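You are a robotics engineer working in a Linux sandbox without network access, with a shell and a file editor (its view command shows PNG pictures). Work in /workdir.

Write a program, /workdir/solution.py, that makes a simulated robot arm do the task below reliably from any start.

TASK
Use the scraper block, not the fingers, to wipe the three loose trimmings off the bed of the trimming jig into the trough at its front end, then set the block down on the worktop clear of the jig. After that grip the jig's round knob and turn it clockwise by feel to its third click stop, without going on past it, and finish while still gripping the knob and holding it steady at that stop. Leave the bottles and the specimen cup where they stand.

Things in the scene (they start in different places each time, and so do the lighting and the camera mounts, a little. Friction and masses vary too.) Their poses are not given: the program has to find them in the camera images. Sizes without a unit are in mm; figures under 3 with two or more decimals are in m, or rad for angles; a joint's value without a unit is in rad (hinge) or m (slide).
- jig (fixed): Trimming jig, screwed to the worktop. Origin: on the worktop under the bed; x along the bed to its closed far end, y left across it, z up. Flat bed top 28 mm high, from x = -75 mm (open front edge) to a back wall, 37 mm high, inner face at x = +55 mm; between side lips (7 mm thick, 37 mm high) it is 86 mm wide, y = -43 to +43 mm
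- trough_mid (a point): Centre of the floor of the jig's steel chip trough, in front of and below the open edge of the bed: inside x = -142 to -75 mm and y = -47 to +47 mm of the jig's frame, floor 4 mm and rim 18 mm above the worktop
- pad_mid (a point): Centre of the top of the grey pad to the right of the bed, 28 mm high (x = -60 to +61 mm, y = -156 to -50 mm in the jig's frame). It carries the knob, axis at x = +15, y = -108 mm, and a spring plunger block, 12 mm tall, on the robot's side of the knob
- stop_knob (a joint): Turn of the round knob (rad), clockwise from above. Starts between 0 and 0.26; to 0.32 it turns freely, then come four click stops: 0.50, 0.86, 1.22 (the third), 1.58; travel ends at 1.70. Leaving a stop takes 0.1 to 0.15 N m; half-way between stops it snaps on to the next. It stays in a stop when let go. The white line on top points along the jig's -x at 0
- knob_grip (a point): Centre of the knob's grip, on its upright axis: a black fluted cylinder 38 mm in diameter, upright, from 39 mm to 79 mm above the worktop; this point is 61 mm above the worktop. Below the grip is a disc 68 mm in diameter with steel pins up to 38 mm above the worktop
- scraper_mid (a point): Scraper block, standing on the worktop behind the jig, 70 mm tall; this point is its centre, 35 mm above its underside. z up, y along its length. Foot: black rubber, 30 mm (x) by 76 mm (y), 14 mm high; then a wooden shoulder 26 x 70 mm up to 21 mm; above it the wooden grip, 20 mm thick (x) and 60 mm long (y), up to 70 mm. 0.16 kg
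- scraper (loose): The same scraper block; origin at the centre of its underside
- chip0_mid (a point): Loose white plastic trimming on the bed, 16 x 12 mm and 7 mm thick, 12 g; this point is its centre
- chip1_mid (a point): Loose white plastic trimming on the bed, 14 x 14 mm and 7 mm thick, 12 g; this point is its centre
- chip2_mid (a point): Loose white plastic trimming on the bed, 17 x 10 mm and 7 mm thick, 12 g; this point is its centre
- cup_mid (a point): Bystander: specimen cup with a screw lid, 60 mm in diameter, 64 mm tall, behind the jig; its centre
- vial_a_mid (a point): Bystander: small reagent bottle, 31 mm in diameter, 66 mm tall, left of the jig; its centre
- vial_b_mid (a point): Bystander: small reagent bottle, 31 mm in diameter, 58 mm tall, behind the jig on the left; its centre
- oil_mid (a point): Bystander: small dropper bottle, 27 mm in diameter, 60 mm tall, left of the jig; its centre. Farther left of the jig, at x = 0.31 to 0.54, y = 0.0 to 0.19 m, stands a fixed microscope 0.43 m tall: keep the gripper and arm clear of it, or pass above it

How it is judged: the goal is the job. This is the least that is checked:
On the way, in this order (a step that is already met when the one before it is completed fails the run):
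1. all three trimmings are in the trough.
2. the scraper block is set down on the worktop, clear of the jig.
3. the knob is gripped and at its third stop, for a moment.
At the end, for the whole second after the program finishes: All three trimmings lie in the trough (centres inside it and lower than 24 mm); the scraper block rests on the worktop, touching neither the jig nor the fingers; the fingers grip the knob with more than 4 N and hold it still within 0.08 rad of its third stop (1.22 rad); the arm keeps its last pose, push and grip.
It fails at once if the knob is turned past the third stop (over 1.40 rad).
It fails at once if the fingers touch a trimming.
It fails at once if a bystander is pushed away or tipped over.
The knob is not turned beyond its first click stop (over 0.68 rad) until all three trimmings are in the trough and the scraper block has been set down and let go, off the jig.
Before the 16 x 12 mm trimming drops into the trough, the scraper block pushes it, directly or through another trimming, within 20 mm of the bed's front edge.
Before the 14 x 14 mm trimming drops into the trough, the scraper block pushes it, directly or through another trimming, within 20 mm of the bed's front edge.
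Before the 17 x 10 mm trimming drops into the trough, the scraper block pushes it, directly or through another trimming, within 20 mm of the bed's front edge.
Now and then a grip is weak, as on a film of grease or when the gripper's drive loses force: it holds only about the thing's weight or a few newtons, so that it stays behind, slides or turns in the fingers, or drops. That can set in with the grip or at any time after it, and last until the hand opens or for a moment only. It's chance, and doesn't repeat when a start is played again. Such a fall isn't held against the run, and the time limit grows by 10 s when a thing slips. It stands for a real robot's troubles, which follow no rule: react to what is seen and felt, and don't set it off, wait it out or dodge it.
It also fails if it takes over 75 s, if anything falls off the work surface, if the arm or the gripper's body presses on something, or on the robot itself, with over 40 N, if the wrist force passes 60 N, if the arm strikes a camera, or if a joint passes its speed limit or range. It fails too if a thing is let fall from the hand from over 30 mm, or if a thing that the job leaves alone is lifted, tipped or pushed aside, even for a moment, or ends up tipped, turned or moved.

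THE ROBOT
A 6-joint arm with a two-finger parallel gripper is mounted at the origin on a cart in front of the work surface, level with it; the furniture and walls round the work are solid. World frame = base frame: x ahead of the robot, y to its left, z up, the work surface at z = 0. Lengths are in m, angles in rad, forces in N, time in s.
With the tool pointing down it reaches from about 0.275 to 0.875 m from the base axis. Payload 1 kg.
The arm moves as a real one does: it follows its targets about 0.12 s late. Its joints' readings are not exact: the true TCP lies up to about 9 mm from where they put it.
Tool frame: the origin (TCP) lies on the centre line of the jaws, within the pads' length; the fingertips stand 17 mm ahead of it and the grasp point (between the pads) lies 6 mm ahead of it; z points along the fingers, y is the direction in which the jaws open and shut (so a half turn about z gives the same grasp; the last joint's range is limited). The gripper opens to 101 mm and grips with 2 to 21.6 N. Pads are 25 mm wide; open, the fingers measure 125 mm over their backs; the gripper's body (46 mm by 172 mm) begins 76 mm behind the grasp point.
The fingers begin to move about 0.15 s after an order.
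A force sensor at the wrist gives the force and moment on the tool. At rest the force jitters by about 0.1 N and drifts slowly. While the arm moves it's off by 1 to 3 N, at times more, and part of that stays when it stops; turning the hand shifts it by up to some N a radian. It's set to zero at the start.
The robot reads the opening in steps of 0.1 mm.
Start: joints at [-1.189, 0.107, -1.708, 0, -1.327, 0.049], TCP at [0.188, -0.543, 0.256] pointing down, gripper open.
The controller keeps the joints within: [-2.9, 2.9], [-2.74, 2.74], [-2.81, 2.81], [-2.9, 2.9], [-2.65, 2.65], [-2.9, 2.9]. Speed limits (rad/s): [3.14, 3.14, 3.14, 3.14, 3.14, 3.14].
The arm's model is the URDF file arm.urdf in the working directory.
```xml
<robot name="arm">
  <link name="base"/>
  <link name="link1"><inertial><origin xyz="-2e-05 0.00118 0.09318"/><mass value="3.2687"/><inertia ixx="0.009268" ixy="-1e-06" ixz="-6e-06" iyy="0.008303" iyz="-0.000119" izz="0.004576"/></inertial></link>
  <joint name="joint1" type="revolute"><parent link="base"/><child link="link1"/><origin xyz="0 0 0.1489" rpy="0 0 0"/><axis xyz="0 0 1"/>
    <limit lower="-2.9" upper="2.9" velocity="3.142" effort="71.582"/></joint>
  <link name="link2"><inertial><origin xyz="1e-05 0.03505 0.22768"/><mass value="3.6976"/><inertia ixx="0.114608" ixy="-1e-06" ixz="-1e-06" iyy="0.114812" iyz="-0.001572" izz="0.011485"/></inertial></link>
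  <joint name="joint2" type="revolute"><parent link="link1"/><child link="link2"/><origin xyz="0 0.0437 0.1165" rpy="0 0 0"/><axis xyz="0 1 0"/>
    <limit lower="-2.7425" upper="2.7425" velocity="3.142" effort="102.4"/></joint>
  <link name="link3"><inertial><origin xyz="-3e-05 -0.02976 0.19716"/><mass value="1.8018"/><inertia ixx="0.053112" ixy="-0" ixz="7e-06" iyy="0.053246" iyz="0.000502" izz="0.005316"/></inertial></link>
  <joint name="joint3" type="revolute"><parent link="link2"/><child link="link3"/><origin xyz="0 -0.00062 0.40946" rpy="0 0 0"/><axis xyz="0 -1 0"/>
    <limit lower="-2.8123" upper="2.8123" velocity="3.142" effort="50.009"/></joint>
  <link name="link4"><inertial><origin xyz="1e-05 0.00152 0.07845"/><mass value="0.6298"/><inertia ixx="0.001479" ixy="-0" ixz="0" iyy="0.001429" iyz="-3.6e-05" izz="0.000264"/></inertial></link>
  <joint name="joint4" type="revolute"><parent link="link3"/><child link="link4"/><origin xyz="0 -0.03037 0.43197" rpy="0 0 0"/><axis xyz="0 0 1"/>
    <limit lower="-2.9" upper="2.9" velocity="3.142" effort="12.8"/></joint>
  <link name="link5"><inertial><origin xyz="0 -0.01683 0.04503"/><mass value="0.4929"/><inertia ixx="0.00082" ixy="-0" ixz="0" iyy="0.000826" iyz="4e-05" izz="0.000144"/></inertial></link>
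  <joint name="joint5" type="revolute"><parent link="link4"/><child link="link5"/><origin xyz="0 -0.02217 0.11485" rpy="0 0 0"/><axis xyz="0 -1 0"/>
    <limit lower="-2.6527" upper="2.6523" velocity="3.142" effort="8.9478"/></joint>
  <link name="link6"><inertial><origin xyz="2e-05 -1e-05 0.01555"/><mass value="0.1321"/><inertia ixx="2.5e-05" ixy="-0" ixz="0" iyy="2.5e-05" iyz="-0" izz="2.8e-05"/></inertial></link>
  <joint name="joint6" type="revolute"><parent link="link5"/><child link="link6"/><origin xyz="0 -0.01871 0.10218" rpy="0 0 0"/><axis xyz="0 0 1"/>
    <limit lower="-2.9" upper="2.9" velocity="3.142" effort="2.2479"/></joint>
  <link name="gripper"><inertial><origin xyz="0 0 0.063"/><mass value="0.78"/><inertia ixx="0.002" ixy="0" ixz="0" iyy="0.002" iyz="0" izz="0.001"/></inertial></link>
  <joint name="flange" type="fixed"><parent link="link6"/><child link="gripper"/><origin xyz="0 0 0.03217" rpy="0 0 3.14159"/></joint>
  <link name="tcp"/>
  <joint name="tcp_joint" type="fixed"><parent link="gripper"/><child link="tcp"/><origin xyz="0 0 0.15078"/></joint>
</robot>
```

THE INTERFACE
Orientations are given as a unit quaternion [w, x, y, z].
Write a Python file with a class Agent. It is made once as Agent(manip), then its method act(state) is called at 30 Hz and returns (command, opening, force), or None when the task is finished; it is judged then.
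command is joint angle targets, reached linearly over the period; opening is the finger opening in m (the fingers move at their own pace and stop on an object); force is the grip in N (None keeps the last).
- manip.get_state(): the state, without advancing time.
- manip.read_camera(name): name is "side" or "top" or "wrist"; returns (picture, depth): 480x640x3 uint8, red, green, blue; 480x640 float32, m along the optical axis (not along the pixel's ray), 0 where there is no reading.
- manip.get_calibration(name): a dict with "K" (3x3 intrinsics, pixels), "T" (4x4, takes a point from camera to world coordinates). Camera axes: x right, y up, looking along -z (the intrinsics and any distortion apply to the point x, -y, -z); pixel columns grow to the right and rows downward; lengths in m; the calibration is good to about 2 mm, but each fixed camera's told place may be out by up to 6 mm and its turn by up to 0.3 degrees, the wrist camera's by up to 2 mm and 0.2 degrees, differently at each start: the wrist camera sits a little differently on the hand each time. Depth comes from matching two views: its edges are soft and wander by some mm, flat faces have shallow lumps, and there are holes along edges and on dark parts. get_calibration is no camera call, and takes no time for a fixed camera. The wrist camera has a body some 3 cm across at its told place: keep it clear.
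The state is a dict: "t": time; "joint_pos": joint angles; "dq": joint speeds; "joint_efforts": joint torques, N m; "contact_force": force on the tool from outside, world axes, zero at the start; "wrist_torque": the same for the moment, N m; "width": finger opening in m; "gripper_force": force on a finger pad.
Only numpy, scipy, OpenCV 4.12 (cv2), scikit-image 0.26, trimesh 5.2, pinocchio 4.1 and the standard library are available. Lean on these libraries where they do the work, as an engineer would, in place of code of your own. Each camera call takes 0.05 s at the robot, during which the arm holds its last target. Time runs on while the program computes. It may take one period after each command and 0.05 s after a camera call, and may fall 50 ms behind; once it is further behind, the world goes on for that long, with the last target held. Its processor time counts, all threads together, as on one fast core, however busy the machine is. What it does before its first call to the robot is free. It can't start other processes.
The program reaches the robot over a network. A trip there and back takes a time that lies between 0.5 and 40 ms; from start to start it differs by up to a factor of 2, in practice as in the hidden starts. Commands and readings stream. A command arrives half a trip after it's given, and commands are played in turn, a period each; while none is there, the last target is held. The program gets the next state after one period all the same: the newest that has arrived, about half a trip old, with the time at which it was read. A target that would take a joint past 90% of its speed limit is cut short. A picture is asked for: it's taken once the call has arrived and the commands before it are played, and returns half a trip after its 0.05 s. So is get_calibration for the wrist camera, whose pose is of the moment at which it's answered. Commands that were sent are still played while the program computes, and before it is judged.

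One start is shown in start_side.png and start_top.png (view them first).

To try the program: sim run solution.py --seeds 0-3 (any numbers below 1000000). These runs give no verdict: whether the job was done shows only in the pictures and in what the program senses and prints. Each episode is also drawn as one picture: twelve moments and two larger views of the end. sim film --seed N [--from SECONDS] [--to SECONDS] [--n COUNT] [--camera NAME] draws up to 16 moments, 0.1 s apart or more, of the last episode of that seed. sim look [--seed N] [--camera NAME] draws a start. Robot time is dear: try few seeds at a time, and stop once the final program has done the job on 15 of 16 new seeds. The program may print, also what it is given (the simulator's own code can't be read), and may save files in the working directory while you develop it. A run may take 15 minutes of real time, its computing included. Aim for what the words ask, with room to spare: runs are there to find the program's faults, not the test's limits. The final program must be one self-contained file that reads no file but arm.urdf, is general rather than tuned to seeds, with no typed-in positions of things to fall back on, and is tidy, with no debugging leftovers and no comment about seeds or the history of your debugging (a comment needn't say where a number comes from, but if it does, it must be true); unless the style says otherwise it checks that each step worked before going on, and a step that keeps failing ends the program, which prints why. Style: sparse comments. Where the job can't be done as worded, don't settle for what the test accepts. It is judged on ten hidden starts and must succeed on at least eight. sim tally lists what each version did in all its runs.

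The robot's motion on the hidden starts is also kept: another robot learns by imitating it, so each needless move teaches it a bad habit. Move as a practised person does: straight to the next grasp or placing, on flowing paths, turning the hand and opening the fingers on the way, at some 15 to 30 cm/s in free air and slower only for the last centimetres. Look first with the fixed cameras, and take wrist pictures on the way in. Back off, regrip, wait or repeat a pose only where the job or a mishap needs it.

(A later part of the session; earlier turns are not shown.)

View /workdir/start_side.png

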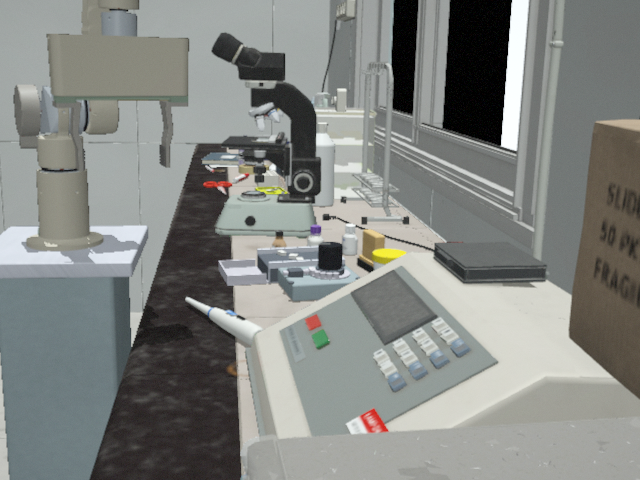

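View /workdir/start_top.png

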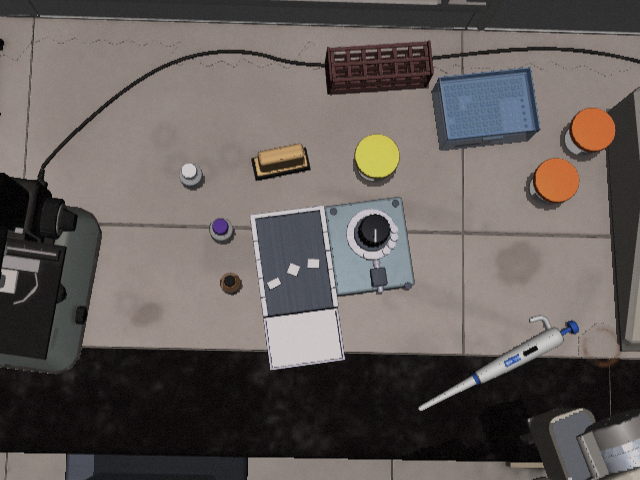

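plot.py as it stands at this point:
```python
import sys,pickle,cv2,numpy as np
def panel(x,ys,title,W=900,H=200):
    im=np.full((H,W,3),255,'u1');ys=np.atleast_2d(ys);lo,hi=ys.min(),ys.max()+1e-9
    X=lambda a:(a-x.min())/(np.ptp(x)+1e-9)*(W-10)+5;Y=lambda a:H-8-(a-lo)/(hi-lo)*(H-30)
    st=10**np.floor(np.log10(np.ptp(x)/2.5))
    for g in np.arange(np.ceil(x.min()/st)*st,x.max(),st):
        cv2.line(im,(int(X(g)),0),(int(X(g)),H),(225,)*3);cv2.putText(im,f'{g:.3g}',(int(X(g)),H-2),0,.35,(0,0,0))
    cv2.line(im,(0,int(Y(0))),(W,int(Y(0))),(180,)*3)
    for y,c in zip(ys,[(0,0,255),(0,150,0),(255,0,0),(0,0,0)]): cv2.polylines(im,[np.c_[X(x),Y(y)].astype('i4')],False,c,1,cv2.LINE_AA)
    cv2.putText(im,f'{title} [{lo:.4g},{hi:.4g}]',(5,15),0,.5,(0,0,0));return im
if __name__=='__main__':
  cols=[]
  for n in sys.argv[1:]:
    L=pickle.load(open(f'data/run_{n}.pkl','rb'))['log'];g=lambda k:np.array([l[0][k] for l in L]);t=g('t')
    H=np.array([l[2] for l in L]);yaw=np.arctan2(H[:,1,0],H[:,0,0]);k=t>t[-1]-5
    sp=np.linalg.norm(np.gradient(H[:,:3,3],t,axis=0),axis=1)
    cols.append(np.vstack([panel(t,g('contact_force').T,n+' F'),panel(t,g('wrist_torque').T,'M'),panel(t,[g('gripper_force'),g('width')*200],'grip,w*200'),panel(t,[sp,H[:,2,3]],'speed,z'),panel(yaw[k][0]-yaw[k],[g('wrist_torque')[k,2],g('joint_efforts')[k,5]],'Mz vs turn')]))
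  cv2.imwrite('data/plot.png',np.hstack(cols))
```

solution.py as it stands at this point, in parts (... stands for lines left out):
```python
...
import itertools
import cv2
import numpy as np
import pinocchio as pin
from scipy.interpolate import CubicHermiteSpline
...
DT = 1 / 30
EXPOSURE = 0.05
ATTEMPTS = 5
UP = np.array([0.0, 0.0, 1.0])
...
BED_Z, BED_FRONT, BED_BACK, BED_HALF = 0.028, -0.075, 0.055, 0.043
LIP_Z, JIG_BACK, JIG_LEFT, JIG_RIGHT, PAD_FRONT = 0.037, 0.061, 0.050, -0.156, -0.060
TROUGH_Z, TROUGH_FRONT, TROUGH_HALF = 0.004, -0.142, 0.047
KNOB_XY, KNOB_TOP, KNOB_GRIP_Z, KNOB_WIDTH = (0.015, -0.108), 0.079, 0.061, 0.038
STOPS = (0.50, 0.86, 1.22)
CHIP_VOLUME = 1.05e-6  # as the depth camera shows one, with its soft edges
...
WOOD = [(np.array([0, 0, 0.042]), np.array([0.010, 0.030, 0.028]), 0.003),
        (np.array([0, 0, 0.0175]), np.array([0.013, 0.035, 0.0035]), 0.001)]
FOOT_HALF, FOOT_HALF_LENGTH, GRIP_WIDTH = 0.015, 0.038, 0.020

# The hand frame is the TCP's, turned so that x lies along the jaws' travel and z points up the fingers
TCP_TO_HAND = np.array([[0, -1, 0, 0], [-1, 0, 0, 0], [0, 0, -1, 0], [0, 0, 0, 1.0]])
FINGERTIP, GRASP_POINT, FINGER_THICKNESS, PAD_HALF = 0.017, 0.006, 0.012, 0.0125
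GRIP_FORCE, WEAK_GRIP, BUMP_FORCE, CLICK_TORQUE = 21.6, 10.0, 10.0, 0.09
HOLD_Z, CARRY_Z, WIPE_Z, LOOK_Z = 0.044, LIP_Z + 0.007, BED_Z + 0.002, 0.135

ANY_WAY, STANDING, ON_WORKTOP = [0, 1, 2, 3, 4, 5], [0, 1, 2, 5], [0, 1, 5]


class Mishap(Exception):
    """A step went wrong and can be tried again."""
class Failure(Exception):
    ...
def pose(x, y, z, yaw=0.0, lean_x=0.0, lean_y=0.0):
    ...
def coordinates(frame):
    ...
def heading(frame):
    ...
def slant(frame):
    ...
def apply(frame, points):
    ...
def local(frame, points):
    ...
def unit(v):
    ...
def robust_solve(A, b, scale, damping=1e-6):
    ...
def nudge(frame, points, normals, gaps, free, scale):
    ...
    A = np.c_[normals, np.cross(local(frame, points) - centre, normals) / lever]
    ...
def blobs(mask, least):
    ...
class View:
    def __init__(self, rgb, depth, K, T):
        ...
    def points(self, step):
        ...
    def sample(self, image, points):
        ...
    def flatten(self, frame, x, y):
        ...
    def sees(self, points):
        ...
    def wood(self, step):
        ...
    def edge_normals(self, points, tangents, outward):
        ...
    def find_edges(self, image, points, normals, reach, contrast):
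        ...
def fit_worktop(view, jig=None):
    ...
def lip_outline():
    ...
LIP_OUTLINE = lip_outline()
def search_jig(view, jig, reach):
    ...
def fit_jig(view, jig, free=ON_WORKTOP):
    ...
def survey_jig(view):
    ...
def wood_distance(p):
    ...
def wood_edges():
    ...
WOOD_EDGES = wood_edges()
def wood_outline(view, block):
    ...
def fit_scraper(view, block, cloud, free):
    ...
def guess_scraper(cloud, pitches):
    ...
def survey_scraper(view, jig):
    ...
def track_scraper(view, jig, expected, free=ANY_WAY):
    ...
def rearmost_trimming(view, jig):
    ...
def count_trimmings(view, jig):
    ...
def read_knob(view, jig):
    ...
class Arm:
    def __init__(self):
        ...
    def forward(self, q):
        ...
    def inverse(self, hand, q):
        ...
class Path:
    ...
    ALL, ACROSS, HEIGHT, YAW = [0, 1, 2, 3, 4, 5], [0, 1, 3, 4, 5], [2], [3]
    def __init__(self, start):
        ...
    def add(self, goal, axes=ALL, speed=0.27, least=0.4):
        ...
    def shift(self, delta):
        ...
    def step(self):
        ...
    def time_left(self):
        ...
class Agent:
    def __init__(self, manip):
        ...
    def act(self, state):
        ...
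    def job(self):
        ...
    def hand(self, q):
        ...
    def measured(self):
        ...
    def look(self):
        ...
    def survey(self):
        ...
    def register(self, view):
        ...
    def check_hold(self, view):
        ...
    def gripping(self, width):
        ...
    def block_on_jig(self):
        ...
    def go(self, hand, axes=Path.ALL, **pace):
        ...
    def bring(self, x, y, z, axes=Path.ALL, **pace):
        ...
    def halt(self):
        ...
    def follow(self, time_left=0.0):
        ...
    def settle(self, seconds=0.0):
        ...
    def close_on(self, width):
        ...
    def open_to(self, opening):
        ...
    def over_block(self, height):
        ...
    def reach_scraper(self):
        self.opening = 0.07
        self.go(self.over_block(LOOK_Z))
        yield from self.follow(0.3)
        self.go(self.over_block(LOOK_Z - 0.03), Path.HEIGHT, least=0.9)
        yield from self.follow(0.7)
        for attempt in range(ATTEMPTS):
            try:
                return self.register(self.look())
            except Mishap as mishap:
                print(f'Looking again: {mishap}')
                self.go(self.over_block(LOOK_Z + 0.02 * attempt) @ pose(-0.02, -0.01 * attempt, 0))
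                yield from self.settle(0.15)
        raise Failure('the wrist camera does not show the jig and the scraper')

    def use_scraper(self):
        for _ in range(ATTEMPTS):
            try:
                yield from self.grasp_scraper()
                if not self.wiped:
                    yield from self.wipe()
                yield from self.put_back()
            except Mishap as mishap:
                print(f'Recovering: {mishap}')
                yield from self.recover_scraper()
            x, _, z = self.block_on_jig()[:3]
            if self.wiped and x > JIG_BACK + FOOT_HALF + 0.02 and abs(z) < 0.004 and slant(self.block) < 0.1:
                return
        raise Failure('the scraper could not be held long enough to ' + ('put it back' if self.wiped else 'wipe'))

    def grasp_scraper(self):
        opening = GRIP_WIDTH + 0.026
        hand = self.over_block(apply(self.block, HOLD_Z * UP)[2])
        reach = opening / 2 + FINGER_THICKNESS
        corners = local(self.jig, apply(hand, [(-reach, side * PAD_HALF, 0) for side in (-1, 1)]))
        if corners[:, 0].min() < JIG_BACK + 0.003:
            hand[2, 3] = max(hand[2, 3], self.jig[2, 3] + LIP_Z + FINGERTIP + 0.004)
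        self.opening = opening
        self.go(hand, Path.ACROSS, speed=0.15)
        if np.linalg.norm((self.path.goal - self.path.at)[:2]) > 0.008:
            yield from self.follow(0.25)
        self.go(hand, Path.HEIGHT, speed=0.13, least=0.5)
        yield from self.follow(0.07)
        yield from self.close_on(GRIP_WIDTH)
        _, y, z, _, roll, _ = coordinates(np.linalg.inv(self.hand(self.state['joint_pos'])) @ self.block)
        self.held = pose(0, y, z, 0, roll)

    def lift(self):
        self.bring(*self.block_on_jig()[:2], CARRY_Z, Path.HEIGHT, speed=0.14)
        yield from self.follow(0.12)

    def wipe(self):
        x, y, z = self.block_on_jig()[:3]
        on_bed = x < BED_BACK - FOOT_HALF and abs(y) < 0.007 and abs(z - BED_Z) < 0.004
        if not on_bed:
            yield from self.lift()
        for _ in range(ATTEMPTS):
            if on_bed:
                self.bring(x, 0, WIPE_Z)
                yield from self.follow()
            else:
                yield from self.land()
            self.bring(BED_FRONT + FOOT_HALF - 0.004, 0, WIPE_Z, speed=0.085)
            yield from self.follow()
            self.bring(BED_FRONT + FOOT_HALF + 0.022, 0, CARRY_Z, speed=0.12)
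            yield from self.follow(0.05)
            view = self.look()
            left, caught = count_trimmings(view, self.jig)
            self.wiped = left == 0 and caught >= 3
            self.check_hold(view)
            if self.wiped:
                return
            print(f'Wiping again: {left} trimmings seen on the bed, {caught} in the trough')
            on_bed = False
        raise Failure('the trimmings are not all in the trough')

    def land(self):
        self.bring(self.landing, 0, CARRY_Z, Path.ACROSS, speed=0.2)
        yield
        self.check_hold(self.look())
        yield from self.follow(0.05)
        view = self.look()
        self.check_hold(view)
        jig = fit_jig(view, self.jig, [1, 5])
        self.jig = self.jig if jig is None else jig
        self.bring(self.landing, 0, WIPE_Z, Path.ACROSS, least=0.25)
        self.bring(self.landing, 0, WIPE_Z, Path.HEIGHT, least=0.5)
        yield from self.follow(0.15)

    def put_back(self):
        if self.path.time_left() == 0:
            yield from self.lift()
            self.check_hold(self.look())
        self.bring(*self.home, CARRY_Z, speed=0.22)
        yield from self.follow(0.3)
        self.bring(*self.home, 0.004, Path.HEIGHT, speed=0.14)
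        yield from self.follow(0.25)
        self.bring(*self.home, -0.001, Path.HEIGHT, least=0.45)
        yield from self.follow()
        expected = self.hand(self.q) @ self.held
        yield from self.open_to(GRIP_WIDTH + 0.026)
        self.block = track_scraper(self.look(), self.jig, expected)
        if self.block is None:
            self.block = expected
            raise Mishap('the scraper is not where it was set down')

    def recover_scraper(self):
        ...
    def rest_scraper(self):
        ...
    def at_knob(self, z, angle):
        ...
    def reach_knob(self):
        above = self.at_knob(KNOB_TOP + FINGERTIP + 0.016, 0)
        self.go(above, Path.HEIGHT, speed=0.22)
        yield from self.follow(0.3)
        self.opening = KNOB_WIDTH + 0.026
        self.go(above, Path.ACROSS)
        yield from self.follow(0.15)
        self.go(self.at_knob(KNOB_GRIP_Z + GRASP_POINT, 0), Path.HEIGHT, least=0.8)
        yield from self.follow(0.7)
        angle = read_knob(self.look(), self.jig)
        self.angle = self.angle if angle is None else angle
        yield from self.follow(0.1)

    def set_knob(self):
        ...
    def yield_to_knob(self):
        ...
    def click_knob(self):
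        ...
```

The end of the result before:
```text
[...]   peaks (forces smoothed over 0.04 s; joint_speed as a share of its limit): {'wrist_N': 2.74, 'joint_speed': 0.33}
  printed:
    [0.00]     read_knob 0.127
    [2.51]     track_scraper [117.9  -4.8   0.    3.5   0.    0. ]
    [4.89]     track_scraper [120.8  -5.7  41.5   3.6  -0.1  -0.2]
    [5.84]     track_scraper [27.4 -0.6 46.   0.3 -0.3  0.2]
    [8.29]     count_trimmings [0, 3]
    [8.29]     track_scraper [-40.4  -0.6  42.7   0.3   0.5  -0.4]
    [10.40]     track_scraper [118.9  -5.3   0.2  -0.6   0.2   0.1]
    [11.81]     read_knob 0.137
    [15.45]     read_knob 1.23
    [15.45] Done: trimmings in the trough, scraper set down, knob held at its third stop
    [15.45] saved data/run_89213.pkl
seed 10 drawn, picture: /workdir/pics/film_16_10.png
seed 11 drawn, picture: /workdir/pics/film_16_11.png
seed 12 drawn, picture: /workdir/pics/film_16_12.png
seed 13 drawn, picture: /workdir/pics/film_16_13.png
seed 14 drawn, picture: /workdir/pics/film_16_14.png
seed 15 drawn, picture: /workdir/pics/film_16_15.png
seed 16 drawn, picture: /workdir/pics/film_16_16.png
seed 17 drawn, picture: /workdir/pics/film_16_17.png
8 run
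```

```bash
cd /workdir; python plot.py 42158 44837
```

View /workdir/data/plot.png

View /workdir/pics/film_16_13.png

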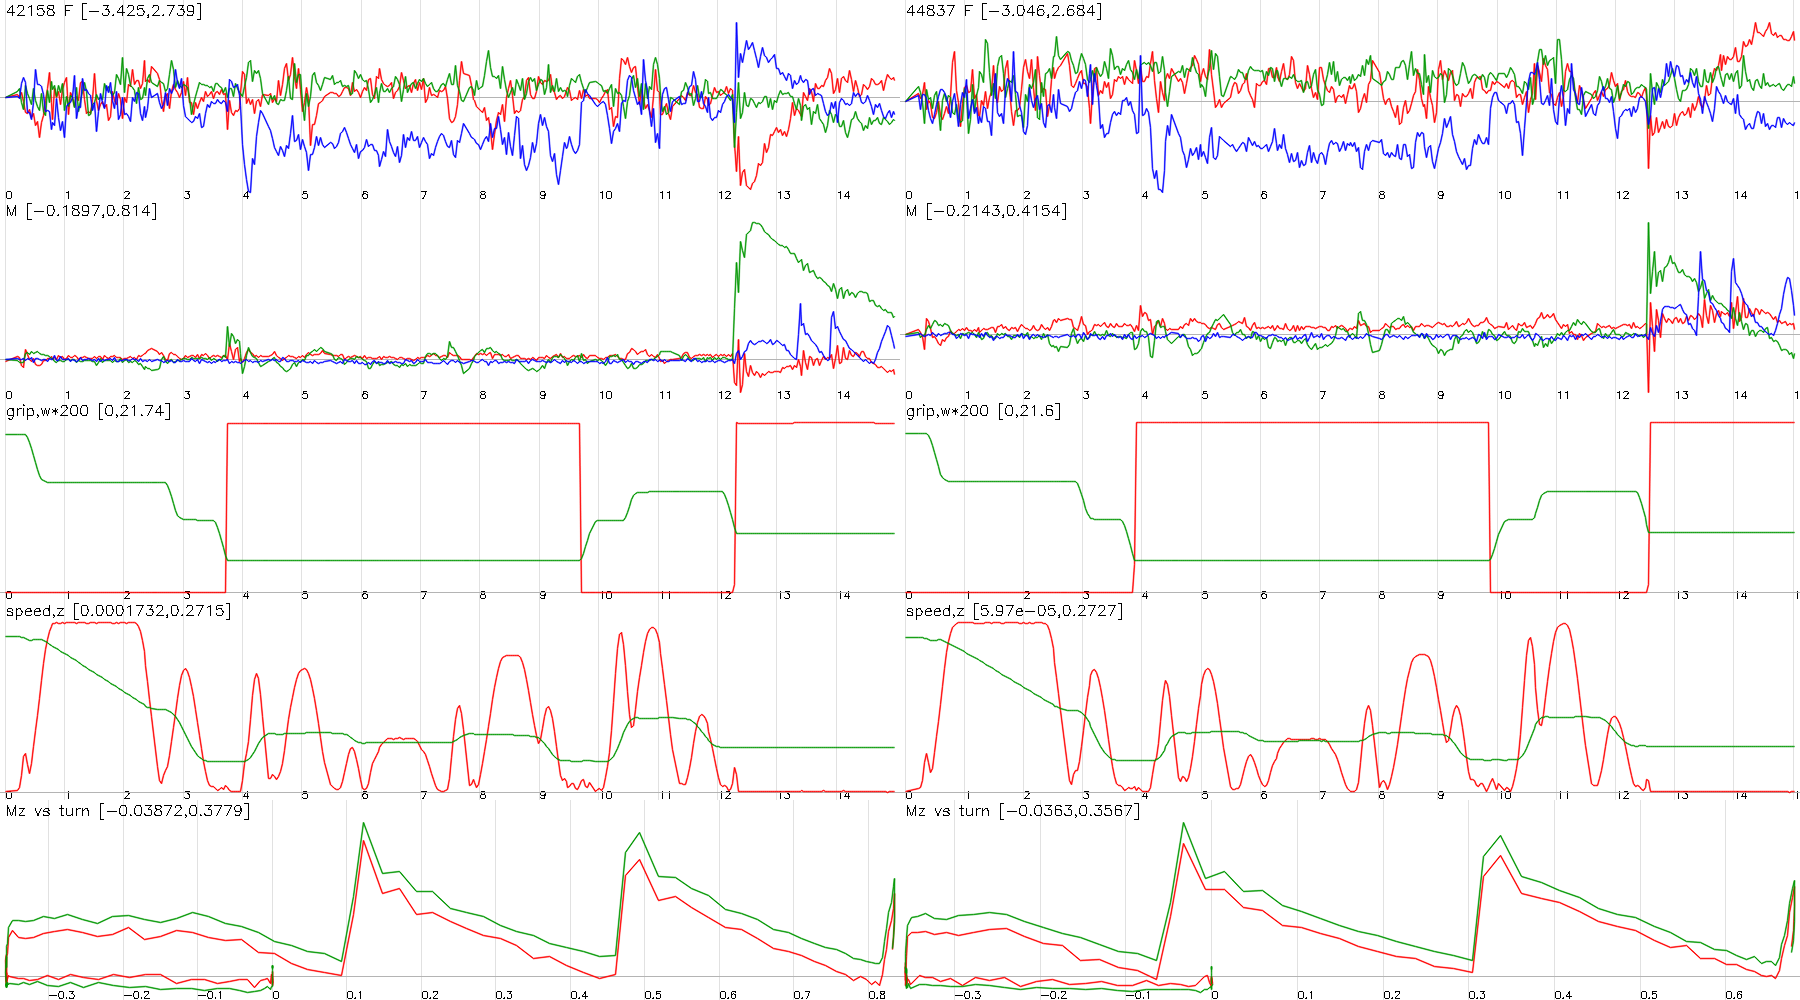

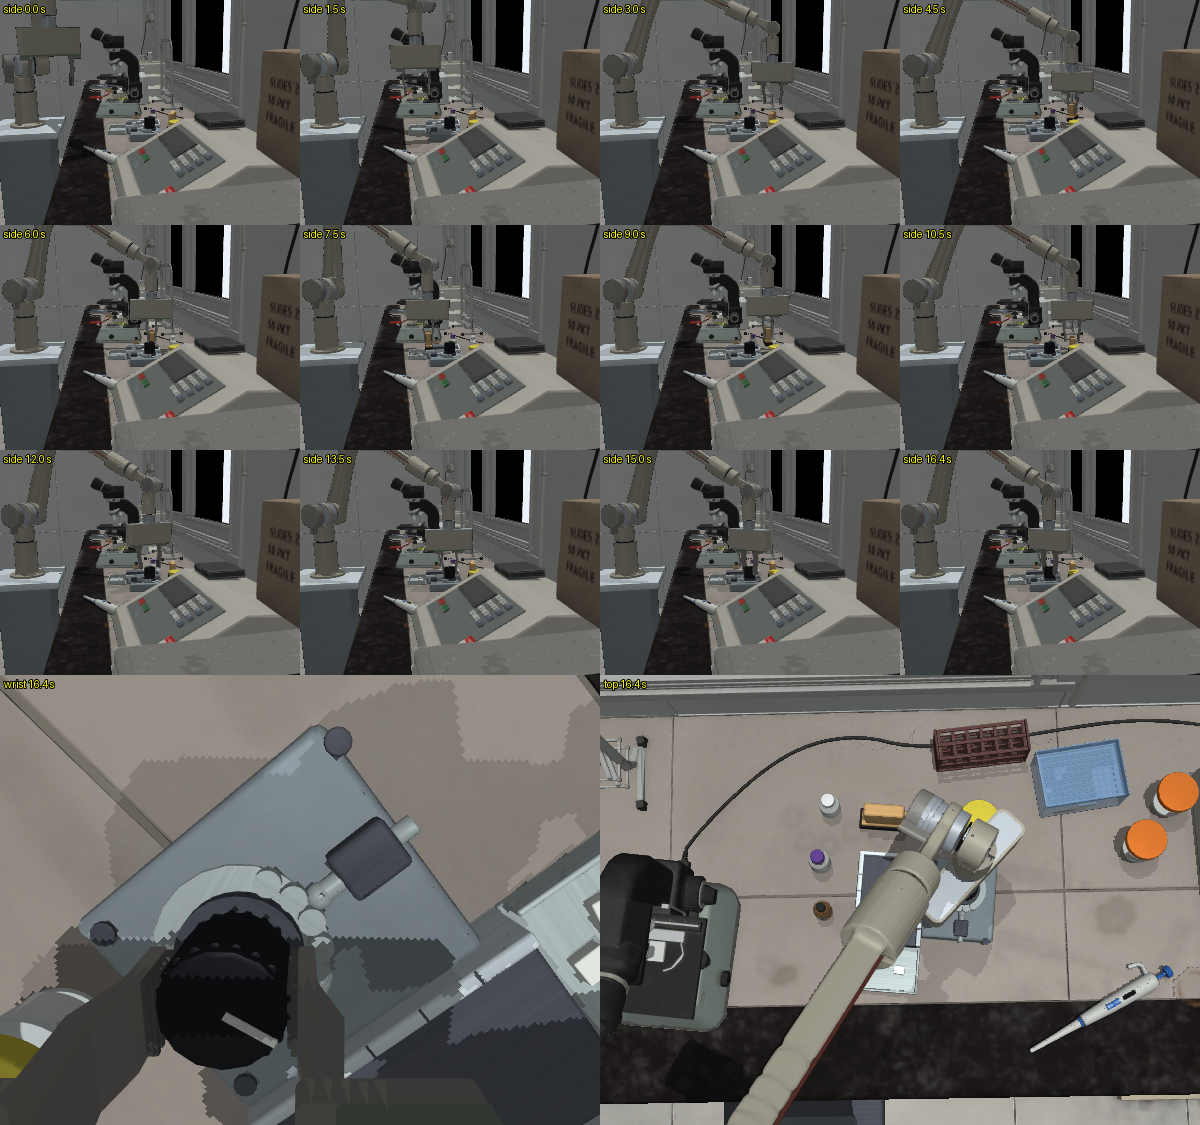

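```bash
cd /workdir; python - <<'E'
s=open('solution.py').read()
def rep(a,b):
    global s
    assert s.count(a)==1,(a,s.count(a)); s=s.replace(a,b)
rep("""        yield from self.follow(0.3)
        self.go(self.over_block(LOOK_Z - 0.03), Path.HEIGHT, least=0.9)
        yield from self.follow(0.7)
""","""        yield from self.follow(0.5)
        self.go(self.over_block(LOOK_Z - 0.04), Path.HEIGHT, least=1.0)
        yield from self.follow(0.6)
""")
rep("HOLD_Z, CARRY_Z, WIPE_Z, LOOK_Z = 0.044, LIP_Z + 0.007, BED_Z + 0.002, 0.135","HOLD_Z, CARRY_Z, WIPE_Z, LOOK_Z = 0.044, LIP_Z + 0.007, BED_Z + 0.002, 0.145")
rep("""        if np.linalg.norm((self.path.goal - self.path.at)[:2]) > 0.008:
            yield from self.follow(0.25)
        self.go(hand, Path.HEIGHT, speed=0.13, least=0.5)
        yield from self.follow(0.07)
""","""        while np.linalg.norm((self.path.goal - self.path.at)[:2]) > 0.012:
            yield
        self.go(hand, Path.HEIGHT, speed=0.13, least=0.5)
        yield from self.follow(0.14)
""")
rep("""CARRY_Z, Path.HEIGHT, speed=0.14)
        yield from self.follow(0.12)
""","""CARRY_Z, Path.HEIGHT, speed=0.14)
        yield from self.follow(0.27)
""")
rep("""            yield from self.follow()
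            self.bring(BED_FRONT + FOOT_HALF + 0.022, 0, CARRY_Z, speed=0.12)
            yield from self.follow(0.05)
            view = self.look()
""","""            yield from self.follow(0.07)
            self.bring(BED_FRONT + FOOT_HALF + 0.02, 0, CARRY_Z, least=0.55)
            yield from self.follow(0.2)
            self.bring(*self.home, CARRY_Z, speed=0.2)
            yield from self.follow(self.path.time_left() - 0.17)
            view = self.look()
""")
rep("""            on_bed = False
""","""            self.path, on_bed = Path(self.path.at), False
""")
rep("""        self.bring(self.landing, 0, CARRY_Z, Path.ACROSS, speed=0.2)
        yield
        self.check_hold(self.look())
        yield from self.follow(0.05)
        view = self.look()
""","""        self.bring(self.landing, 0, CARRY_Z, speed=0.2)
        yield from self.follow(self.path.time_left() - 0.17)
        self.check_hold(self.look())
        yield from self.follow(0.23)
        self.bring(self.landing, 0, WIPE_Z, Path.HEIGHT, least=0.65)
        yield from self.follow(0.5)
        view = self.look()
""")
rep("""        self.bring(self.landing, 0, WIPE_Z, Path.ACROSS, least=0.25)
        self.bring(self.landing, 0, WIPE_Z, Path.HEIGHT, least=0.5)
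        yield from self.follow(0.15)

    def put_back(self):
        if self.path.time_left() == 0:
            yield from self.lift()
            self.check_hold(self.look())
        self.bring(*self.home, CARRY_Z, speed=0.22)
        yield from self.follow(0.3)
""","""        self.bring(self.landing, 0, WIPE_Z, least=0.25)
        yield from self.follow(0.3)

    def carry_home(self):
        yield from self.lift()
        yield from self.follow(0.07)
        self.check_hold(self.look())
        self.bring(*self.home, CARRY_Z, speed=0.2)

    def put_down(self):
        yield from self.follow(0.33)
""")
rep("""                if not self.wiped:
                    yield from self.wipe()
                yield from self.put_back()
""","""                yield from self.carry_home() if self.wiped else self.wipe()
                yield from self.put_down()
""")
rep("""        yield from self.follow(0.15)
        self.go(self.at_knob(KNOB_GRIP_Z + GRASP_POINT, 0), Path.HEIGHT, least=0.8)
        yield from self.follow(0.7)
""","""        yield from self.follow(0.33)
        self.go(self.at_knob(KNOB_GRIP_Z + GRASP_POINT, 0), Path.HEIGHT, least=0.9)
        yield from self.follow(0.65)
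""")
open('solution.py','w').write(s)
E
cat > inject.py <<'E'

_B = Agent
class Agent(_B):
    """FAULTS: (which thing, delay after the grip, duration); the pads stop squeezing but the force reading stays."""
    def __init__(s, m):
        super().__init__(m); s._t0 = {}; s._done = set(); s._on = None; gs = m.get_state
        s._m.get_state = lambda: s._fake(gs())
    def _fake(s, st):
        if s._on is not None: st = dict(st, gripper_force=21.6 if st['width'] > .015 else 0)
        return st
    def act(s, st):
        thing = 'block' if st['width'] < .03 else 'knob'
        if st['gripper_force'] > 10: s._t0.setdefault(thing, st['t'])
        r = super().act(s._fake(st))
        if r is None: return r
        for f in FAULTS:
            if f not in s._done and f[0] in s._t0 and st['t'] >= s._t0[f[0]] + f[1]:
                s._done.add(f); s._on = (st['t'] + f[2], st['width'] + 0.0006); print('INJECT', f)
        if s._on is not None:
            if r[1] > 0 or st['t'] > s._on[0] + .35: s._on = None
            elif st['t'] < s._on[0]: return r[0], s._on[1], r[2]
        return r
E
cat > inj.sh <<'E'
#!/bin/bash
(cat solution.py wrap.py hook.py; echo "FAULTS=$2"; cat inject.py) > devi.py; sim run devi.py --seeds $1 | grep -v '^[0-9] run'
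E
chmod +x inj.sh
./inj.sh 20 "[('block',0.0,99),('knob',0.0,99)]"; ./inj.sh 21 "[('block',0.9,99),('knob',1.3,0.3)]"; ./inj.sh 22 "[('block',4.2,99),('knob',1.7,99)]"
```

```text
seed 20: ran (20.21 s, 0.18 s of it while the program computed)
  peaks (forces smoothed over 0.04 s; joint_speed as a share of its limit): {'wrist_N': 2.51, 'joint_speed': 0.33}
  printed:
    [0.00]     read_knob 0.203
    [2.38]     track_scraper [121.1 -16.8  -0.2  18.2   0.    0. ]
    [3.62] INJECT ('block', 0.0, 99)
    [4.22]     track_scraper [120.  -16.5   0.   18.4  -0.1   1.6]
    [4.22] Recovering: the scraper has slid in the fingers
    [4.79]     track_scraper [120.  -16.7   0.2  18.3   0.4   0.1]
    [5.23]     track_scraper [120.  -16.6  -0.2  18.1   0.4   0.3]
    [6.88]     track_scraper [121.9 -17.2  40.2  18.4   0.   -0.3]
    [7.65]     track_scraper [30.  -0.5 45.   0.8 -0.2 -0.1]
    [9.96]     count_trimmings [0, 3]
    [9.96]     track_scraper [-39.9  -0.9  43.3  -0.   -0.6  -0.1]
    [11.97]     track_scraper [121.8 -17.6  -0.4  -0.2  -0.3  -0.1]
    [13.38]     read_knob 0.203
    [14.42] INJECT ('knob', 0.0, 99)
    [15.32] Gripping the knob again: a click has not come
    [15.62]     read_knob 0.197
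    [18.82]     read_knob 1.22
    [18.82] Done: trimmings in the trough, scraper set down, knob held at its third stop
    [18.82] saved data/run_77298.pkl
seed 20 drawn, picture: /workdir/pics/film_17_20.png
seed 21: ran (19.54 s, 0.16 s of it while the program computed)
  peaks (forces smoothed over 0.04 s; joint_speed as a share of its limit): {'wrist_N': 4.39, 'joint_speed': 0.4}
  printed:
    [0.00]     read_knob 0.048
    [2.64]     track_scraper [124.1  19.    0.2 -16.9   0.    0. ]
    [4.04] Recovering: the grip on the scraper has given way
    [4.44]     track_scraper [124.2  19.4   0.4 -16.4   0.    0.3]
    [4.74] INJECT ('block', 0.9, 99)
    [4.88]     track_scraper [124.4  19.2   0.4 -17.   -0.3   0.1]
    [6.32]     track_scraper [126.6  19.   40.4 -16.2  -0.    0.1]
    [7.12]     track_scraper [33.4  0.8 45.2  0.1  0.3  0.4]
    [9.49]     count_trimmings [0, 3]
    [9.49]     track_scraper [-39.8  -0.7  43.6   0.   -0.4  -0.2]
    [11.53]     track_scraper [125.5  19.1   0.2  -0.8  -0.8   0.2]
    [13.03]     read_knob 0.053
    [15.37] INJECT ('knob', 1.3, 0.3)
    [15.70] Gripping the knob again: a click has not come
    [16.00]     read_knob 0.853
    [18.17]     read_knob 1.225
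    [18.17] Done: trimmings in the trough, scraper set down, knob held at its third stop
    [18.17] saved data/run_2359.pkl
seed 21 drawn, picture: /workdir/pics/film_18_21.png
seed 22: ran (19.61 s, 0.19 s of it while the program computed)
  peaks (forces smoothed over 0.04 s; joint_speed as a share of its limit): {'wrist_N': 19.55, 'joint_speed': 0.35}
  printed:
    [0.00]     read_knob 0.114
    [2.47]     track_scraper [122.   19.6   0.6  12.3   0.    0. ]
    [4.30]     track_scraper [123.5  18.9  40.4  12.8  -0.5  -0.1]
    [5.20]     track_scraper [13.5  0.1 45.   0.8 -0.   0.4]
    [7.30]     count_trimmings [0, 4]
    [7.30]     track_scraper [-40.   -0.5  43.7   0.1   0.1  -0.2]
    [7.90] INJECT ('block', 4.2, 99)
    [8.53] Recovering: the hand has run into something
    [8.93]     track_scraper [102.3  16.8   6.3  -0.7  -0.9  22.1]
    [10.50]     track_scraper [101.8  16.7   3.5  -0.9  -0.6   9.3]
    [11.23]     track_scraper [101.2  16.5   0.9  -1.   -1.1   0.2]
    [12.47]     read_knob 0.115
    [15.17] INJECT ('knob', 1.7, 99)
    [16.37] Gripping the knob again: a click has not come
    [16.67]     read_knob 1.134
    [18.23]     read_knob 1.213
    [18.23] Done: trimmings in the trough, scraper set down, knob held at its third stop
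    [18.23] saved data/run_9483.pkl
seed 22 drawn, picture: /workdir/pics/film_19_22.png
```

```bash
cd /workdir; python plot.py 2359 9483; python - <<'E'
import pickle,numpy as np
np.set_printoptions(precision=2,suppress=True,linewidth=160)
for n,a,b in (('2359',3.7,4.9),('9483',7.3,9.0)):
  for st,at,H,w in pickle.load(open(f'data/run_{n}.pkl','rb'))['log']:
    if a<st['t']<b: print(round(st['t'],2),round(st['gripper_force'],2),round(st['width']*1e3,1),st['contact_force'],st['wrist_torque'],at[:3]*1e3,H[:3,3]*1e3)
  print()
E
sim film --seed 22 --from 7.8 --to 11.4 --n 12 --camera wrist
```

View /workdir/data/plot.png

```text
3.71 0.0 37.2 [ 0.16 -0.27  0.08] [ 0.03  0.   -0.02] [ 620.16 -242.81   48.53] [ 620.51 -243.17   49.24]
3.74 0.0 32.8 [ 0.1  -0.29  0.11] [ 0.04 -0.01 -0.02] [ 620.16 -242.81   48.53] [ 620.66 -243.22   49.4 ]
3.77 0.0 28.2 [ 0.03 -0.4   0.04] [ 0.04 -0.01 -0.01] [ 620.16 -242.81   48.53] [ 620.72 -243.26   49.41]
3.81 0.0 23.5 [ 0.12 -0.34 -0.2 ] [ 0.04  0.   -0.02] [ 620.16 -242.81   48.53] [ 620.61 -243.26   49.26]
3.84 21.6 19.9 [-1.18  0.16  0.86] [ 0.04 -0.03 -0.01] [ 620.16 -242.81   48.53] [ 620.29 -243.12   49.1 ]
3.88 21.58 19.9 [ 0.04 -0.09  0.84] [ 0.04  0.   -0.01] [ 620.16 -242.81   48.57] [ 620.41 -243.13   49.1 ]
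3.91 21.58 19.9 [-0.12 -0.21  0.24] [ 0.04  0.02 -0.03] [ 620.16 -242.81   48.85] [ 620.42 -243.14   49.11]
3.94 21.58 19.9 [-0.16 -0.14 -0.16] [ 0.05  0.01 -0.02] [ 620.16 -242.81   49.6 ] [ 620.4  -243.13   49.09]
3.98 21.58 19.9 [ 0.02 -0.17 -0.08] [ 0.05 -0.01 -0.02] [ 620.16 -242.81   51.  ] [ 620.42 -243.13   49.11]
4.01 21.59 19.9 [-0.03 -0.26  0.43] [ 0.04  0.02 -0.01] [ 620.16 -242.81   53.14] [ 620.41 -243.13   49.11]
4.04 9.53 20.0 [ 0.14 -0.35 -0.26] [ 0.04 -0.01 -0.02] [ 620.18 -242.83   52.85] [ 620.42 -243.13   49.12]
4.08 7.72 20.0 [ 0.64 -0.6  -0.77] [ 0.01 -0.09 -0.01] [ 620.29 -242.97   51.13] [ 620.41 -243.12   49.11]
4.11 7.34 20.0 [ 1.04 -0.88 -1.02] [-0.04 -0.16 -0.01] [ 620.4  -243.11   49.42] [ 620.24 -243.06   49.25]
4.14 7.25 20.0 [ 0.61 -0.75 -0.86] [ 0.   -0.08 -0.02] [ 620.42 -243.13   49.12] [ 619.58 -242.83   49.84]
4.17 7.23 20.0 [-0.12 -0.42 -0.49] [ 0.04  0.05 -0.02] [ 620.42 -243.13   49.12] [ 619.35 -242.74   50.7 ]
4.21 7.22 20.0 [-0.59 -0.38  0.01] [ 0.1   0.14 -0.02] [ 620.42 -243.13   49.12] [ 619.54 -242.75   51.26]
4.24 7.22 20.0 [-0.5   0.03  0.73] [ 0.1   0.16 -0.01] [ 620.42 -243.13   49.12] [ 619.8  -242.8    51.06]
4.28 7.22 20.0 [-0.3  -0.16  0.67] [ 0.11  0.13 -0.01] [ 620.42 -243.13   49.12] [ 619.79 -242.81   50.48]
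4.31 7.22 20.0 [-0.3  -0.04  0.38] [ 0.1   0.12 -0.02] [ 620.42 -243.13   49.12] [ 619.78 -242.83   49.82]
4.34 7.22 20.0 [-0.51  0.11  0.43] [ 0.1   0.12 -0.02] [ 620.42 -243.13   49.12] [ 619.77 -242.85   49.36]
4.38 7.22 20.0 [-0.58  0.03  0.27] [ 0.1   0.13 -0.  ] [ 620.42 -243.13   49.12] [ 619.76 -242.86   49.26]
4.41 7.22 20.0 [-0.69 -0.16  0.1 ] [ 0.1   0.17 -0.03] [ 620.42 -243.13   49.12] [ 619.82 -242.87   49.26]
4.44 7.22 20.0 [-0.65 -0.06  0.37] [ 0.11  0.2  -0.02] [ 620.42 -243.13   49.12] [ 619.82 -242.88   49.27]
4.54 7.22 20.0 [-0.94  0.01  0.64] [ 0.13  0.22 -0.02] [ 620.42 -243.13   49.12] [ 619.82 -242.88   49.25]
4.58 7.22 20.0 [-0.93  0.14  0.71] [ 0.15  0.23 -0.01] [ 620.42 -243.13   49.12] [ 619.83 -242.86   49.23]
4.61 7.22 20.0 [-1.11  0.27  0.54] [ 0.15  0.24 -0.01] [ 620.42 -243.13   49.12] [ 619.83 -242.85   49.18]
4.64 7.22 20.0 [-0.96  0.38  0.56] [ 0.15  0.25 -0.02] [ 620.42 -243.13   49.12] [ 619.85 -242.82   49.12]
4.67 7.22 20.0 [-1.03  0.24  0.74] [ 0.15  0.24 -0.02] [ 620.42 -243.13   49.12] [ 619.85 -242.82   49.04]
4.71 0.07 21.6 [-0.89  0.03 -0.3 ] [ 0.05  0.06 -0.02] [ 620.42 -243.13   49.12] [ 620.46 -243.08   48.94]
4.74 0.0 24.8 [ 0.69 -0.19 -0.24] [ 0.02 -0.03 -0.  ] [ 620.42 -243.13   49.12] [ 621.35 -243.44   49.04]
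4.78 0.0 28.8 [ 0.64 -0.44 -0.01] [ 0.02 -0.03 -0.01] [ 620.42 -243.13   49.12] [ 621.59 -243.59   49.26]
4.81 0.0 33.2 [ 0.06 -0.4   0.21] [ 0.03  0.03 -0.02] [ 620.42 -243.13   49.12] [ 621.28 -243.48   49.44]
4.84 0.0 37.8 [ 0.18 -0.3   0.1 ] [ 0.03  0.03 -0.02] [ 620.42 -243.13   49.12] [ 621.23 -243.41   49.32]
4.88 0.0 42.4 [ 0.43 -0.06 -0.38] [ 0.03 -0.03 -0.02] [ 620.42 -243.13   49.12] [ 621.43 -243.41   49.09]

7.4 21.6 19.9 [ 0.26  0.46 -1.38] [ 0.05 -0.01  0.  ] [ 438.19 -266.01   90.3 ] [ 431.04 -267.38   90.29]
7.43 21.6 19.9 [ 0.26  0.4  -2.1 ] [ 0.05 -0.07 -0.01] [ 442.08 -265.33   90.3 ] [ 432.03 -267.09   90.08]
7.47 21.6 19.9 [-0.58  0.27 -1.56] [ 0.04  0.05 -0.01] [ 446.61 -264.54   90.3 ] [ 432.18 -266.79   89.99]
7.5 21.6 19.9 [-1.73  0.14 -1.11] [ 0.03  0.16 -0.  ] [ 451.73 -263.65   90.3 ] [ 432.71 -266.43   89.88]
7.53 21.6 19.9 [-2.05  0.18 -1.08] [ 0.02  0.12 -0.01] [ 457.35 -262.68   90.3 ] [ 434.92 -266.01   89.57]
7.57 21.6 19.9 [-1.26  1.19 -2.07] [ 0.04  0.07 -0.02] [ 463.36 -261.63   90.3 ] [ 438.39 -265.43   89.35]
7.6 21.6 19.9 [-0.94  0.44 -1.56] [0.03 0.06 0.01] [ 469.65 -260.53   90.3 ] [ 442.4  -264.75   89.38]
7.63 21.6 19.9 [-1.23  0.55 -1.03] [ 0.03  0.09 -0.  ] [ 476.08 -259.42   90.3 ] [ 446.97 -264.07   89.6 ]
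7.67 21.6 19.9 [-0.9   0.8  -1.79] [0.03 0.07 0.  ] [ 482.52 -258.29   90.3 ] [ 452.3  -263.41   89.81]
7.7 21.6 19.9 [-0.12  0.5  -0.7 ] [ 0.02  0.05 -0.  ] [ 488.97 -257.17   90.3 ] [ 458.26 -262.62   89.93]
7.73 21.6 19.9 [ 0.03  1.13 -1.07] [ 0.02  0.02 -0.  ] [ 495.42 -256.05   90.3 ] [ 464.42 -261.61   89.97]
7.77 21.6 19.9 [-0.47  0.2  -0.67] [ 0.02  0.01 -0.01] [ 501.86 -254.93   90.3 ] [ 470.61 -260.49   89.96]
7.8 21.6 19.9 [-0.47  0.89 -1.13] [0.03 0.01 0.01] [ 508.31 -253.81   90.3 ] [ 476.88 -259.34   89.84]
7.83 21.6 19.9 [-0.04  1.36 -0.64] [0.05 0.02 0.01] [ 514.75 -252.68   90.3 ] [ 483.24 -258.19   89.67]
7.87 21.6 19.9 [-0.56  0.15 -1.  ] [0.03 0.01 0.  ] [ 521.2  -251.56   90.3 ] [ 489.62 -257.04   89.49]
7.9 21.6 19.9 [ 0.13 -0.25 -1.25] [ 0.03  0.02 -0.01] [ 527.64 -250.44   90.3 ] [ 496.03 -255.85   89.36]
7.93 21.6 19.9 [-0.32 -0.01 -1.39] [0.02 0.02 0.  ] [ 534.09 -249.32   90.3 ] [ 502.43 -254.68   89.23]
7.97 21.6 19.9 [-0.35  1.02 -1.09] [ 0.03  0.02 -0.  ] [ 540.54 -248.2    90.3 ] [ 508.87 -253.53   89.11]
8.0 21.6 19.9 [-0.23  0.48 -0.88] [ 0.02  0.01 -0.01] [ 546.96 -247.08   90.3 ] [ 515.3  -252.38   88.99]
8.03 21.6 19.9 [-0.58  0.55 -1.09] [ 0.03  0.02 -0.01] [ 553.25 -245.98   90.3 ] [ 521.72 -251.23   88.86]
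8.07 21.6 19.9 [-1.01  0.99 -1.19] [ 0.03  0.02 -0.01] [ 559.27 -244.94   90.3 ] [ 528.13 -250.07   88.72]
8.1 21.6 20.2 [-0.85  0.4   0.02] [0.04 0.02 0.  ] [ 564.88 -243.96   90.3 ] [ 534.53 -248.95   88.72]
8.13 21.6 20.4 [-0.03  1.02 -0.95] [ 0.01  0.2  -0.  ] [ 570.   -243.07   90.3 ] [ 540.92 -247.92   88.92]
8.17 21.6 20.4 [-0.09  0.82 -0.36] [ 0.02  0.03 -0.01] [ 574.53 -242.28   90.3 ] [ 547.45 -246.92   88.91]
8.2 21.6 20.5 [-0.65  0.48  0.43] [ 0.03 -0.01  0.01] [ 578.43 -241.6    90.26] [ 553.98 -245.88   88.93]
8.23 21.6 20.5 [-0.38  0.2   1.05] [ 0.03 -0.03 -0.01] [ 581.65 -241.04   89.91] [ 560.22 -244.86   89.06]
8.27 21.6 20.5 [1.4  0.64 0.05] [ 0.09 -0.19 -0.03] [ 584.2  -240.6    88.97] [ 566.49 -243.82   89.28]
8.3 21.6 20.5 [ 0.46 -0.11  0.68] [ 0.01  0.03 -0.  ] [ 586.11 -240.26   87.27] [ 571.36 -242.98   89.55]
8.33 21.6 20.5 [ 0.24  0.51 -0.15] [0.02 0.03 0.  ] [ 587.44 -240.03   84.7 ] [ 575.41 -242.23   89.44]
8.37 21.6 20.5 [ 0.04 -0.19 -0.26] [ 0.02  0.06 -0.01] [ 588.27 -239.89   81.3 ] [ 579.02 -241.66   89.04]
8.4 21.6 20.5 [0.05 0.2  0.93] [-0.02  0.   -0.03] [ 588.7  -239.81   77.22] [ 582.39 -241.23   88.38]
8.43 21.6 20.5 [-0.31  0.22  2.39] [-0.06  0.1  -0.03] [ 588.86 -239.79   72.68] [ 585.05 -241.03   87.91]
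8.47 21.6 20.5 [-0.91  0.12  4.5 ] [ 0.02  0.22 -0.03] [ 588.88 -239.78   67.98] [ 587.21 -241.03   87.52]
8.5 21.6 20.6 [-1.64  1.07  8.37] [ 0.19  0.32 -0.04] [ 588.88 -239.78   63.44] [ 589.24 -241.07   86.93]
8.53 21.6 20.6 [-1.9   1.66 12.34] [ 0.33  0.49 -0.04] [ 589.06 -239.88   65.11] [ 591.42 -241.08   86.33]
8.57 21.6 20.7 [-2.12  2.67 16.94] [ 0.48  0.66 -0.03] [ 590.15 -240.43   74.89] [ 593.54 -241.07   85.66]
8.6 21.6 20.8 [-3.05  4.37 21.39] [ 0.68  0.84 -0.05] [ 591.24 -240.99   84.66] [ 595.45 -241.11   85.  ]
8.63 21.6 20.8 [-0.56  5.36 18.02] [ 0.81  0.12 -0.02] [ 591.42 -241.08   86.33] [ 598.66 -241.29   84.03]
8.67 21.6 20.7 [ 9.23  4.73 14.47] [ 0.63 -1.41  0.  ] [ 591.42 -241.08   86.33] [ 604.16 -241.68   81.51]
8.7 21.6 20.7 [5.99 0.76 6.24] [ 0.12 -1.06 -0.02] [ 591.42 -241.08   86.33] [ 604.   -241.41   81.69]
8.73 21.6 20.6 [3.42 0.87 4.33] [ 0.05 -0.76 -0.02] [ 591.42 -241.08   86.33] [ 600.48 -241.32   83.64]
8.77 21.6 20.6 [-3.16  0.61  2.36] [ 0.04  0.27 -0.01] [ 591.42 -241.08   86.33] [ 595.08 -241.62   86.43]
8.8 21.6 20.5 [-1.32 -0.44  1.27] [-0.02  0.14 -0.01] [ 591.42 -241.08   86.33] [ 593.64 -242.08   86.89]
8.83 21.6 20.5 [ 0.73 -0.29  2.61] [-0.05 -0.13 -0.03] [ 591.42 -241.08   86.33] [ 594.32 -241.87   86.25]
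8.87 21.6 20.5 [ 1.58 -0.69  1.32] [-0.16 -0.18 -0.02] [ 591.42 -241.08   86.33] [ 594.91 -241.52   86.22]
8.9 21.6 20.5 [ 0.4  -0.39  1.77] [-0.08 -0.13 -0.02] [ 591.42 -241.08   86.33] [ 594.04 -241.15   86.54]
8.93 21.6 20.5 [-0.   -0.33  1.99] [-0.07 -0.05 -0.01] [ 591.42 -241.08   86.33] [ 593.12 -241.46   86.79]

picture: /workdir/pics/part_0_22.png
```

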